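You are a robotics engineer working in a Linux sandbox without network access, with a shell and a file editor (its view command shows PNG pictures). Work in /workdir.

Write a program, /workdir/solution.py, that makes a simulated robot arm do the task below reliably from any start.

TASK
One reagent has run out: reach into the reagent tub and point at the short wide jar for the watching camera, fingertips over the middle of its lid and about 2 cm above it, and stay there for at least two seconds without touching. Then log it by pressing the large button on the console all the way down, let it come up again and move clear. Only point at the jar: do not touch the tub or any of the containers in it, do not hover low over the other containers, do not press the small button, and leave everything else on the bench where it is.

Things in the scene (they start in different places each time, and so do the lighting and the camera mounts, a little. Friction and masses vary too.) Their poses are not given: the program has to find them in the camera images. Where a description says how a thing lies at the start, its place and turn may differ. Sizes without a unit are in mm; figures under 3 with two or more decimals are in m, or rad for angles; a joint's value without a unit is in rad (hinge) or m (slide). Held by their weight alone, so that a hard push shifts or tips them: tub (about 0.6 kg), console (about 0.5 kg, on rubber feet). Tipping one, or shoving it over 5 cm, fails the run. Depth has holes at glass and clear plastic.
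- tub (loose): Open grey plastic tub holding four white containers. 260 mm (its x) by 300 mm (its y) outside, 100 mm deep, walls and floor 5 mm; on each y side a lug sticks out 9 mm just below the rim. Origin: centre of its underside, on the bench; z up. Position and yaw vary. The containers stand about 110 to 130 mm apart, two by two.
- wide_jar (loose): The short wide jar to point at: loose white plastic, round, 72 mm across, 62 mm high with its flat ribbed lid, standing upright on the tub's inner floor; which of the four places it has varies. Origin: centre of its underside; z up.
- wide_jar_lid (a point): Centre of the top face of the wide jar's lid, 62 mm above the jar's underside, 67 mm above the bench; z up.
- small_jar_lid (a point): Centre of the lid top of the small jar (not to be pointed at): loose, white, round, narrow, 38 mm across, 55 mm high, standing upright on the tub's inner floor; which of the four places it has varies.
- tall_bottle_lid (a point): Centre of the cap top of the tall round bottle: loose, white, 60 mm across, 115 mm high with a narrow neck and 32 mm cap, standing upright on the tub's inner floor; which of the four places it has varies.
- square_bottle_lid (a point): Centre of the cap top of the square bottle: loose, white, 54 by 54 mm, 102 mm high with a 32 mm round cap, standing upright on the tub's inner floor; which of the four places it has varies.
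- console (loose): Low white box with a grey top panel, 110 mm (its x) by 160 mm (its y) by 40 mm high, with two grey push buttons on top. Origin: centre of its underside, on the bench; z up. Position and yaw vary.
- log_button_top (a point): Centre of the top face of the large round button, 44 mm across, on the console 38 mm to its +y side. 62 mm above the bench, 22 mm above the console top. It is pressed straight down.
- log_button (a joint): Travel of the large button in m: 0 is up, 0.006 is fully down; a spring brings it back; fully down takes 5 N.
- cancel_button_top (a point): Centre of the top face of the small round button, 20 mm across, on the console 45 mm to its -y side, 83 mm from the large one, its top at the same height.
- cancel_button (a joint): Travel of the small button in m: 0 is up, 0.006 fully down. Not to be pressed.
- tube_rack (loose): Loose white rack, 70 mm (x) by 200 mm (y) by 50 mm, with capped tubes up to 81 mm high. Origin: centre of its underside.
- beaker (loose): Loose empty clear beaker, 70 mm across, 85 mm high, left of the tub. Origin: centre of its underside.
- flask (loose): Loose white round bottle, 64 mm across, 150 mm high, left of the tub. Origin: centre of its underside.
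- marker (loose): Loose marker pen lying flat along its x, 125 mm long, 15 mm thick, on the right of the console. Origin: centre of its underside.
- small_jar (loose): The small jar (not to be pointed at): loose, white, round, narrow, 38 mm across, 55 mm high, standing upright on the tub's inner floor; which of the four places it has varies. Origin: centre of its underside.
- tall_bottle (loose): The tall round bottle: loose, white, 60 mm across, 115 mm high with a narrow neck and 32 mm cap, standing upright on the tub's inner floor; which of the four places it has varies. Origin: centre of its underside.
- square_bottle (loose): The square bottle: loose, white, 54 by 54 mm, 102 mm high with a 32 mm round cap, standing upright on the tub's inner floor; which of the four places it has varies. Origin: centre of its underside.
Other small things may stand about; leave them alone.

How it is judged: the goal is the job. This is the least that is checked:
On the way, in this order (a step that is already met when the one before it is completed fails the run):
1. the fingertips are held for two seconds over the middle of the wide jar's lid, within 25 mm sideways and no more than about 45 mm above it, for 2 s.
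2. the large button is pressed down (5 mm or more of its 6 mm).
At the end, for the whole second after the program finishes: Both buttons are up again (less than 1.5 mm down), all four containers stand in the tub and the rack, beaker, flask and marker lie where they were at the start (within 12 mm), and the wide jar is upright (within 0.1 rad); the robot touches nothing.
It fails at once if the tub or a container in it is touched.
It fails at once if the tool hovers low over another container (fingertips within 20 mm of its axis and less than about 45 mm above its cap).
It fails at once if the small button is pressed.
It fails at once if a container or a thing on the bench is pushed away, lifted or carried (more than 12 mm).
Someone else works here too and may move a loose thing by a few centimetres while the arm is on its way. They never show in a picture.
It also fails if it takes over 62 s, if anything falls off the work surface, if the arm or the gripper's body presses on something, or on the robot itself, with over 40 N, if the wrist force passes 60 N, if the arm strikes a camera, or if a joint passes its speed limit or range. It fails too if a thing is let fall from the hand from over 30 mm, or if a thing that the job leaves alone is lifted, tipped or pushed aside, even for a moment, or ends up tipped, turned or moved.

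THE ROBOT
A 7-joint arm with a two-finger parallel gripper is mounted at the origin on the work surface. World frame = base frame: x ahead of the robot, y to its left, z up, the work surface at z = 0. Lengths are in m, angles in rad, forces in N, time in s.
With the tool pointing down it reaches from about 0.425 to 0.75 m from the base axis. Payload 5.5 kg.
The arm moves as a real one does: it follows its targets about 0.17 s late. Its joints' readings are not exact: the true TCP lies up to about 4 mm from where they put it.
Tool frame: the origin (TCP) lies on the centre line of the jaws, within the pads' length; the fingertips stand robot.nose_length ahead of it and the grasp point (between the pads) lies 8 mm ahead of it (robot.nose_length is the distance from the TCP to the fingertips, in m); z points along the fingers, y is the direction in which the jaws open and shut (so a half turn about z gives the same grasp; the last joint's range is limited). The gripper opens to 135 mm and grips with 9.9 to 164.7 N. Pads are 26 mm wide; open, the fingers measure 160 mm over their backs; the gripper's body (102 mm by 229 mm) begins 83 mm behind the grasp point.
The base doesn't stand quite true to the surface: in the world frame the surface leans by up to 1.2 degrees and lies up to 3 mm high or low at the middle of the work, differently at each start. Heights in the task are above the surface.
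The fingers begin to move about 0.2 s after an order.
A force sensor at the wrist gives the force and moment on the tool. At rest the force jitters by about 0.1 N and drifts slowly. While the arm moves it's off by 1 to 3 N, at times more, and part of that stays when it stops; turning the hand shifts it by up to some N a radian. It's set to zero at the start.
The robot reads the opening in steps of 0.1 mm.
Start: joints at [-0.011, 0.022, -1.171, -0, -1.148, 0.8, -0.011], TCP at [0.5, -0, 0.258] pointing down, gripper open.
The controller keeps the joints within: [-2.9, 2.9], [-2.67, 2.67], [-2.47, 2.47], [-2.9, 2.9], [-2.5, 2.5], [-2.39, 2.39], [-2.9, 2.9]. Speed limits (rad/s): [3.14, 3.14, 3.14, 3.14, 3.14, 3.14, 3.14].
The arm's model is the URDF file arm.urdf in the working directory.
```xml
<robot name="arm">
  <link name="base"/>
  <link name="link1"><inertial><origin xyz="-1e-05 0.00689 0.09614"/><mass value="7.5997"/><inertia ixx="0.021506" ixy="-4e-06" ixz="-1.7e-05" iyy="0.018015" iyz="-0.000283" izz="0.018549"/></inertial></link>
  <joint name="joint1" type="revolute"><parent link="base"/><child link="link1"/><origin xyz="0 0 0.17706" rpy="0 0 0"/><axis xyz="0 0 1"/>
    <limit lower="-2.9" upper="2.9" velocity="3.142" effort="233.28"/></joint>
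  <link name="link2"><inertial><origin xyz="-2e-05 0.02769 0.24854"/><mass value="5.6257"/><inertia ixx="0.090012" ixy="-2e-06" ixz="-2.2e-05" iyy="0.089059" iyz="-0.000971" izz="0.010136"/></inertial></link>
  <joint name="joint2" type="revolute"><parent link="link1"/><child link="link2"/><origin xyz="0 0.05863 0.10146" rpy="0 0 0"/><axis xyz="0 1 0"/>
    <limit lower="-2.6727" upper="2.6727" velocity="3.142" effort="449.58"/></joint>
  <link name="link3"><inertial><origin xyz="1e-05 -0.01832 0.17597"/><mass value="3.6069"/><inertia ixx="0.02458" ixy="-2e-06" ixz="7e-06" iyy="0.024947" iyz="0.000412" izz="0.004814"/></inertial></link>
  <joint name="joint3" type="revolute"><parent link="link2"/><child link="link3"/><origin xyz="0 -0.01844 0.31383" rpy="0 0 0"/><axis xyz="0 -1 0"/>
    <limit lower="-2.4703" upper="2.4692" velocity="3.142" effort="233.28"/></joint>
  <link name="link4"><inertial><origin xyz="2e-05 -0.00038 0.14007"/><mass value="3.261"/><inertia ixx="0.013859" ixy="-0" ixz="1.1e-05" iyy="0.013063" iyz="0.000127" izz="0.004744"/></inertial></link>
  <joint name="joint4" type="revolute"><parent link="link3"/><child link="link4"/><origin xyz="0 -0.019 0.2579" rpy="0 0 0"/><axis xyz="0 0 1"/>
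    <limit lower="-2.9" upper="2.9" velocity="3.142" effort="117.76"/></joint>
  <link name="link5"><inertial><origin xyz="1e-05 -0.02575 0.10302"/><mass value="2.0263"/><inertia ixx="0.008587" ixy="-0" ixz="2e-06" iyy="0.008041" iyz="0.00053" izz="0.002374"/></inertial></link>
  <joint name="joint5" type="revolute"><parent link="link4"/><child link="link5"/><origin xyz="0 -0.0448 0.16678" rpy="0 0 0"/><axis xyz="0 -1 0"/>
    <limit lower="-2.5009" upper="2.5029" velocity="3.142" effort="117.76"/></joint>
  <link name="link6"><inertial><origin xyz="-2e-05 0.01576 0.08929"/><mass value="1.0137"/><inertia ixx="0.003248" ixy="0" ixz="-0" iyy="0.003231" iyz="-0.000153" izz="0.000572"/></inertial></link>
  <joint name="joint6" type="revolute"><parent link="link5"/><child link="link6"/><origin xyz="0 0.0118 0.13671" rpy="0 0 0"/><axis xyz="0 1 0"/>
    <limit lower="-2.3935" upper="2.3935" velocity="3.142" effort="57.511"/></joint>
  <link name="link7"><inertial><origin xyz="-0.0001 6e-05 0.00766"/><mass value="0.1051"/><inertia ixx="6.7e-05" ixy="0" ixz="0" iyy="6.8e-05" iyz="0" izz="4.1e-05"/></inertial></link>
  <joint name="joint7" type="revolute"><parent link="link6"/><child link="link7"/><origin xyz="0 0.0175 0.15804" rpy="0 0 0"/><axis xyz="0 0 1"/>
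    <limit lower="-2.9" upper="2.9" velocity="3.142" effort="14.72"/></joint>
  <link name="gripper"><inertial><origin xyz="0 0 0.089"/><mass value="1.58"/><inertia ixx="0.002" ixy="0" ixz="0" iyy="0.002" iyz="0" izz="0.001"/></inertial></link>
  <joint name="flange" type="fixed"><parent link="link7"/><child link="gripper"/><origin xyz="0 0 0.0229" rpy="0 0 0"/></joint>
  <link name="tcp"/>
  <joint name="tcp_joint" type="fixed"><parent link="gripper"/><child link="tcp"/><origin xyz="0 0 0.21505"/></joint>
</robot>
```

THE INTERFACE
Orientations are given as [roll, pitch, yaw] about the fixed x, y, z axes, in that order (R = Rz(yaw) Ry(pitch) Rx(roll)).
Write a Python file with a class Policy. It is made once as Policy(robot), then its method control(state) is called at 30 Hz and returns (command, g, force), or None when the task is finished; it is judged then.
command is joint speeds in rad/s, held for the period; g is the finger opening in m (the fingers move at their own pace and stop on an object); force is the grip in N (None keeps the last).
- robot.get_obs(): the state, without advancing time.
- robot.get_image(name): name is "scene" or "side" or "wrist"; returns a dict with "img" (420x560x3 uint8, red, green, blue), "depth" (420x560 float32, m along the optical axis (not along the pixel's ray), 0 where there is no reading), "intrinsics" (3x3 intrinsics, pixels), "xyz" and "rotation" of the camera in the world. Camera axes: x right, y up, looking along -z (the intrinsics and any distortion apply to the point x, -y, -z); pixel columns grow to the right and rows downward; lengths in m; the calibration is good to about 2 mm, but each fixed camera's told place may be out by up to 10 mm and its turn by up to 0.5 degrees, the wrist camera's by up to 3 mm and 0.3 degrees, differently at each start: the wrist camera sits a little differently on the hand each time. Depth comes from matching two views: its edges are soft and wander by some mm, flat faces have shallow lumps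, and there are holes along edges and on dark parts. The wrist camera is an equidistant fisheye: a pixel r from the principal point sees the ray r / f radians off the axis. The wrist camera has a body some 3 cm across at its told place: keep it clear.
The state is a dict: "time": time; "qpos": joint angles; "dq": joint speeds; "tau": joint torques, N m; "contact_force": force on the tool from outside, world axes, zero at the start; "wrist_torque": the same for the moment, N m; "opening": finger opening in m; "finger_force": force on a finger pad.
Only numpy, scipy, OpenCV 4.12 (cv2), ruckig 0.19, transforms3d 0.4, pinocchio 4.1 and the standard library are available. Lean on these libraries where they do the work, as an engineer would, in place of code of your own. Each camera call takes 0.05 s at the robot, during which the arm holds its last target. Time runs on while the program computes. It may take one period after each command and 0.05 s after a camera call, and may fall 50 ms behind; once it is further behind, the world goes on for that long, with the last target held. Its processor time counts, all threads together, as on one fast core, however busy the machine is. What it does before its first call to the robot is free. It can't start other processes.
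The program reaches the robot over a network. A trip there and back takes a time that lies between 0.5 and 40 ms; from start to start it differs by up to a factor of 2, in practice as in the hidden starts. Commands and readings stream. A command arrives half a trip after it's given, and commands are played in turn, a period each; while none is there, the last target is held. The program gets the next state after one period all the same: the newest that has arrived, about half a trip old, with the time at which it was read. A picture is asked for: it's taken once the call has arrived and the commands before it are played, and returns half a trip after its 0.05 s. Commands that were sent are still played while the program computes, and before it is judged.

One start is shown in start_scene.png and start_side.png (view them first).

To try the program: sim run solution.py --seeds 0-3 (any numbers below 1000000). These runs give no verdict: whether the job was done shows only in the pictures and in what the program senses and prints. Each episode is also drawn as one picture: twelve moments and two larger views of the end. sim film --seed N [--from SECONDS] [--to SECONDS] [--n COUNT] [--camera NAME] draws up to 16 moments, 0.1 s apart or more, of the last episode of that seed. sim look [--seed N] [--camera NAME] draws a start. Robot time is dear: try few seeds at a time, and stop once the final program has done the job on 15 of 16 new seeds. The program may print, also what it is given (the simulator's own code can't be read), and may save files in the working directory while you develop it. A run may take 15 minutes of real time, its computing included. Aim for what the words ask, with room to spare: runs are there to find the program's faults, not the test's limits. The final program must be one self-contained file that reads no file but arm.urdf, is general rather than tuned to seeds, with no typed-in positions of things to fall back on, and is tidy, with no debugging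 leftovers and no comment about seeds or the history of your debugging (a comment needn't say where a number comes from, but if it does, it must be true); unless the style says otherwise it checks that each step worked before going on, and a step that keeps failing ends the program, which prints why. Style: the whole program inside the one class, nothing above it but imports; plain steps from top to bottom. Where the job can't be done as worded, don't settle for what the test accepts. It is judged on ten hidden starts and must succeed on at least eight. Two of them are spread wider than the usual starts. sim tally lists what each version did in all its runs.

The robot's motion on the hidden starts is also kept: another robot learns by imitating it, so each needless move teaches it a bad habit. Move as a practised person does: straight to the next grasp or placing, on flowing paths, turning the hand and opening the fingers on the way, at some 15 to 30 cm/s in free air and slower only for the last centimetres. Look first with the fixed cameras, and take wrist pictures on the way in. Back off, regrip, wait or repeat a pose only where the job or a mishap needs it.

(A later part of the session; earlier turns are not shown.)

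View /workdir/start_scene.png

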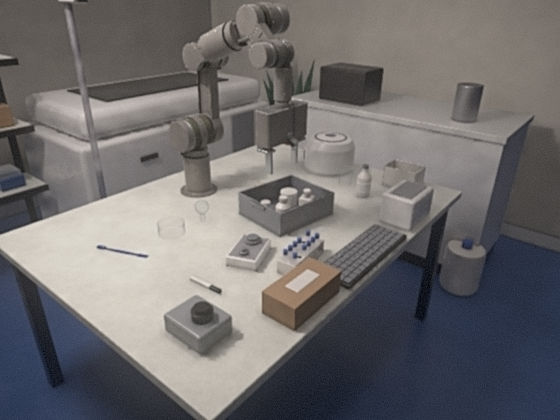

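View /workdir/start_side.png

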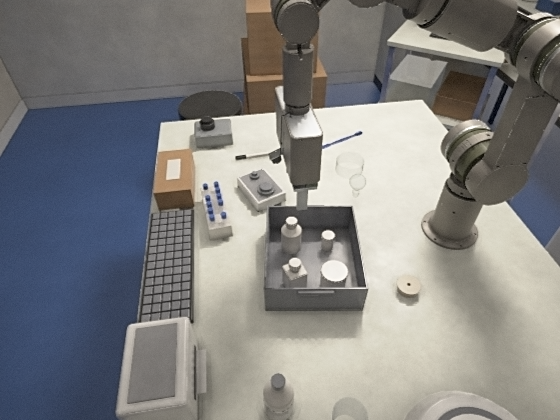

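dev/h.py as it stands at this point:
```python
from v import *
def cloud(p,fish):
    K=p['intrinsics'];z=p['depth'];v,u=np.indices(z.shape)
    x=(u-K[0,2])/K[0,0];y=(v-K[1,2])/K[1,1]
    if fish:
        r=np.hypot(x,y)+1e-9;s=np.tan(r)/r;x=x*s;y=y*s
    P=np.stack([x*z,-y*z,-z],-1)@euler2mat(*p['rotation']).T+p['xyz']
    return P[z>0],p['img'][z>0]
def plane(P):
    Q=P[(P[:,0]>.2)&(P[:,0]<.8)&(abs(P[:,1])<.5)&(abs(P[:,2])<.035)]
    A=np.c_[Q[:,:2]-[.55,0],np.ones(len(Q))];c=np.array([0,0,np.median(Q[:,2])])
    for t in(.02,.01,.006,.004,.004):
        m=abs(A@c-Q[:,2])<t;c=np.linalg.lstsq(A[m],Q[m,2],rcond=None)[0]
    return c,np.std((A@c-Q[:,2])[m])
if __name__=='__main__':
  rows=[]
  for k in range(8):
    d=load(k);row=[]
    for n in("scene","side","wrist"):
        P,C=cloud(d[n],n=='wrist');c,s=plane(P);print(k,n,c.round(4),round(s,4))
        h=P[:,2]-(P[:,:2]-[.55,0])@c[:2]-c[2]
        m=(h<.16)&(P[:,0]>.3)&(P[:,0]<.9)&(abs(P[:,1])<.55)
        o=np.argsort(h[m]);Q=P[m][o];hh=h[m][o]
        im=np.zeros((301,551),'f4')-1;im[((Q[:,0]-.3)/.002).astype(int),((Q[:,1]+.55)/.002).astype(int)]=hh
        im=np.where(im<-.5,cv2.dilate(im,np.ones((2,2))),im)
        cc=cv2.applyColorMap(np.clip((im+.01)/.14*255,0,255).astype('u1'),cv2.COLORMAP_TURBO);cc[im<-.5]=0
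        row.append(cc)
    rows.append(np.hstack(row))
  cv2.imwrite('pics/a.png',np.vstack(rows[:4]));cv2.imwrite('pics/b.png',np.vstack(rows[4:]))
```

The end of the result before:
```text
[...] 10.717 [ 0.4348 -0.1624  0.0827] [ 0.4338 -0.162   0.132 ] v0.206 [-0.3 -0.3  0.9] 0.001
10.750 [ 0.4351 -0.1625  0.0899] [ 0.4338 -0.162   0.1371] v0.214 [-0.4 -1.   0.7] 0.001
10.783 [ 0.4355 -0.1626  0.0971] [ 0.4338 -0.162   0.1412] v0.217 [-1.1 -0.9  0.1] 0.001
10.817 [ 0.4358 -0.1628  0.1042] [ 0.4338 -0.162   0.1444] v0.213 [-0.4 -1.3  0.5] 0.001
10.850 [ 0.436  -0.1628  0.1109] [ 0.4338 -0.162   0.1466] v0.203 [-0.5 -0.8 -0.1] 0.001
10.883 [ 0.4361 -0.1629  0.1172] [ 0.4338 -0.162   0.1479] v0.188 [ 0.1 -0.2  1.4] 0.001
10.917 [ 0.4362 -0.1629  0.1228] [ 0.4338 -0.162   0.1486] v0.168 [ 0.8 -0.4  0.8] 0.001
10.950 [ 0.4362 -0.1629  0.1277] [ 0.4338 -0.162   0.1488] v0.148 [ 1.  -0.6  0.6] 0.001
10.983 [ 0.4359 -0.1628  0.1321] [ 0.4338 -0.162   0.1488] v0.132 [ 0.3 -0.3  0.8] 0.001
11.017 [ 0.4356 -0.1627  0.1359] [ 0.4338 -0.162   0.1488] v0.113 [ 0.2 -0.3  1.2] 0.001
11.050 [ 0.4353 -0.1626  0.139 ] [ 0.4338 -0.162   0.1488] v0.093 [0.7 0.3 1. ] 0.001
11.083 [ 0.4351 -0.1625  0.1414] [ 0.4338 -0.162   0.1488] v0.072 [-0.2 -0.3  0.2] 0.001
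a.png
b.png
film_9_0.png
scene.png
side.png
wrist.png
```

View /workdir/pics/film_9_0.png

```bash
cd /workdir; cat > dev/w.py <<'E'
import pickle,sys,numpy as np,cv2
from h import cloud
log,pics,seen=pickle.load(open(f'/workdir/logs/{sys.argv[1]}.pkl','rb'))
W=[p for p in pics if p[0]=='wrist']
rows=[]
for i in [2,3,6,-3,-2,-1]:
    p=W[i][2];P,C=cloud(p,True);t=seen[i][3]
    ij=np.rint((P[:,:2]-t[:2])/.0007).astype(int)+[210,210];m=((ij>=0)&(ij<420)).all(1)&(P[:,2]<.16)
    im=np.full((420,420),-1.);np.maximum.at(im,(ij[m,0],ij[m,1]),P[m,2]);im=np.where(im<-.5,cv2.dilate(im,np.ones((2,2))),im)
    c=cv2.applyColorMap(np.clip((im+.01)/.14*255,0,255).astype('u1'),cv2.COLORMAP_TURBO);c[im<-.5]=0
    cv2.circle(c,(210,210),int((.036 if seen[i][1]=='lid' else .022)/.0007),(255,255,255),1)
    rows.append(np.hstack([p['img'][...,::-1],c]))
cv2.imwrite('pics/a.png',np.hstack([np.vstack(rows[:3]),np.vstack(rows[3:])]))
# fingertip as seen
p=W[6][2];P,C=cloud(p,True);tip=seen[6][4];D=P-tip
for lo in np.arange(-.012,.06,.004):
    m=(abs(D[:,0])<.03)&(abs(D[:,1])<.03)&(D[:,2]>lo)&(D[:,2]<lo+.004)
    if m.sum():print('%.3f'%lo,m.sum(),np.percentile(D[m,0],[5,50,95]).round(4),np.percentile(D[m,1],[5,50,95]).round(4))
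print(p['xyz']-tip)
E
python3 dev/w.py 0
```

View /workdir/pics/a.png

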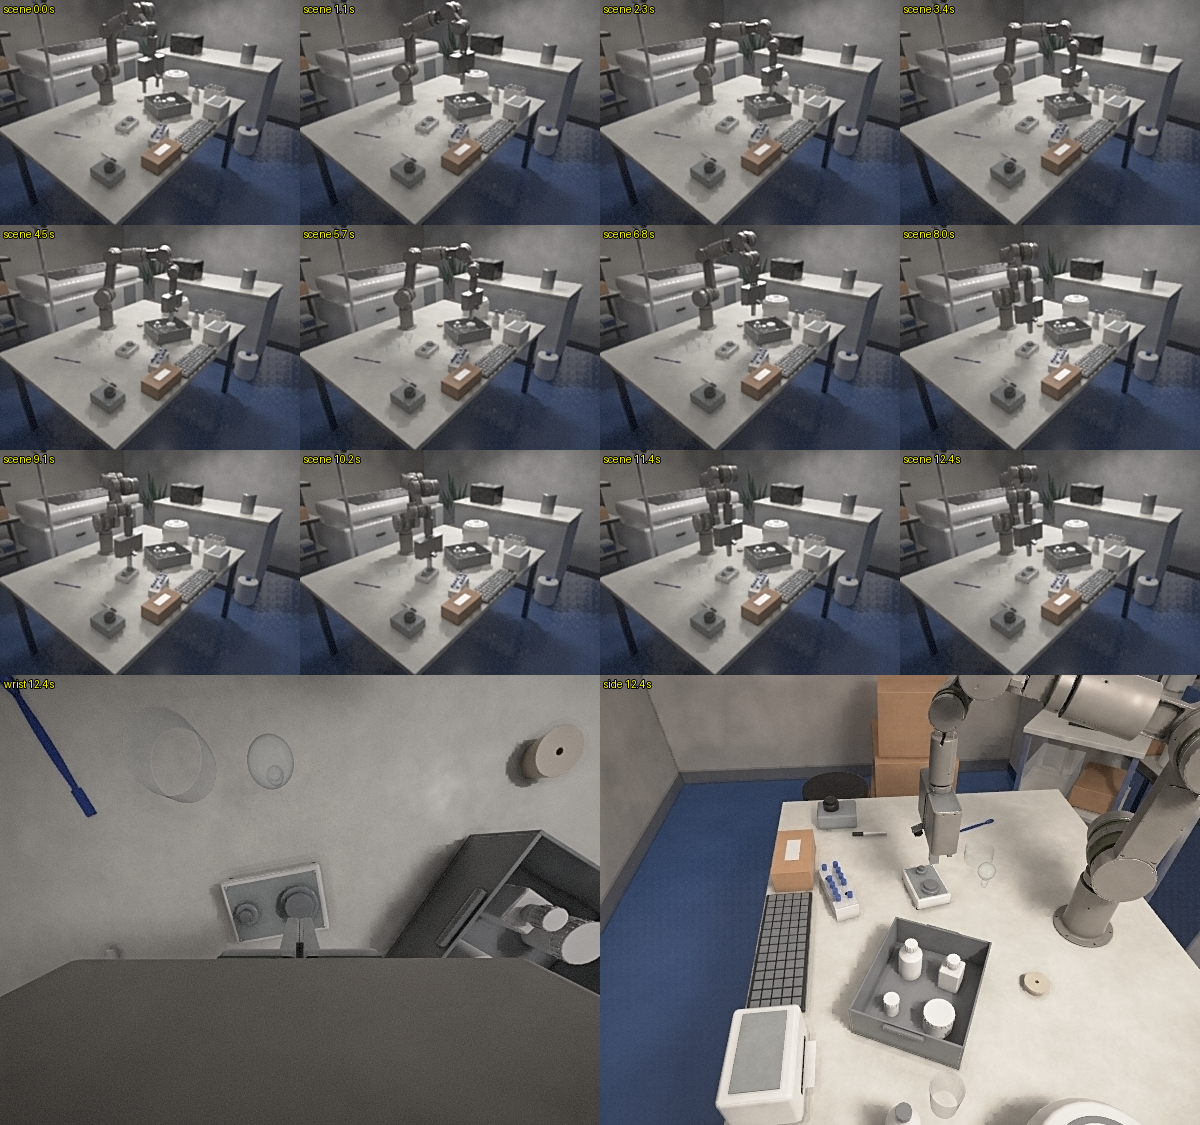

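```text
-0.012 40 [-0.0097 -0.0076  0.0156] [-0.02   -0.003   0.0196]
-0.008 20 [-0.0108 -0.0077  0.0099] [-0.0188  0.0081  0.0177]
-0.004 39 [-0.0118 -0.0098  0.0059] [-0.0176 -0.0035  0.0162]
0.000 40 [-0.0132 -0.0116 -0.0002] [-0.0145  0.0009  0.0152]
0.004 53 [-0.0144 -0.0132  0.0022] [-0.0165 -0.0027  0.0128]
0.008 105 [-0.0148 -0.0138 -0.0077] [-0.0125 -0.0003  0.0126]
0.012 124 [-0.0147 -0.0137 -0.0081] [-0.0115  0.0003  0.0126]
0.016 118 [-0.0144 -0.0136 -0.0087] [-0.0121 -0.0005  0.0113]
0.020 130 [-0.0142 -0.0135 -0.0103] [-0.0114 -0.0002  0.0118]
0.024 131 [-0.0142 -0.0135 -0.0104] [-0.0118  0.0009  0.0116]
0.028 142 [-0.014  -0.0133 -0.0117] [-0.011   0.0004  0.0112]
0.032 158 [-0.014  -0.0133 -0.0105] [-0.0109  0.0009  0.0138]
0.036 163 [-0.0141 -0.0133 -0.0104] [-0.0116  0.0014  0.0135]
0.040 171 [-0.0141 -0.0133 -0.0108] [-0.0124 -0.0001  0.0127]
0.044 193 [-0.0141 -0.0134 -0.0116] [-0.0117  0.0009  0.0129]
0.048 204 [-0.0141 -0.0132 -0.0111] [-0.0119  0.0009  0.0126]
0.052 292 [-0.0139 -0.0128 -0.0014] [-0.0108  0.0004  0.012 ]
0.056 312 [-0.0142 -0.013  -0.0028] [-0.0112  0.0009  0.0133]
[-0.08445688  0.00068486  0.19355528]
```

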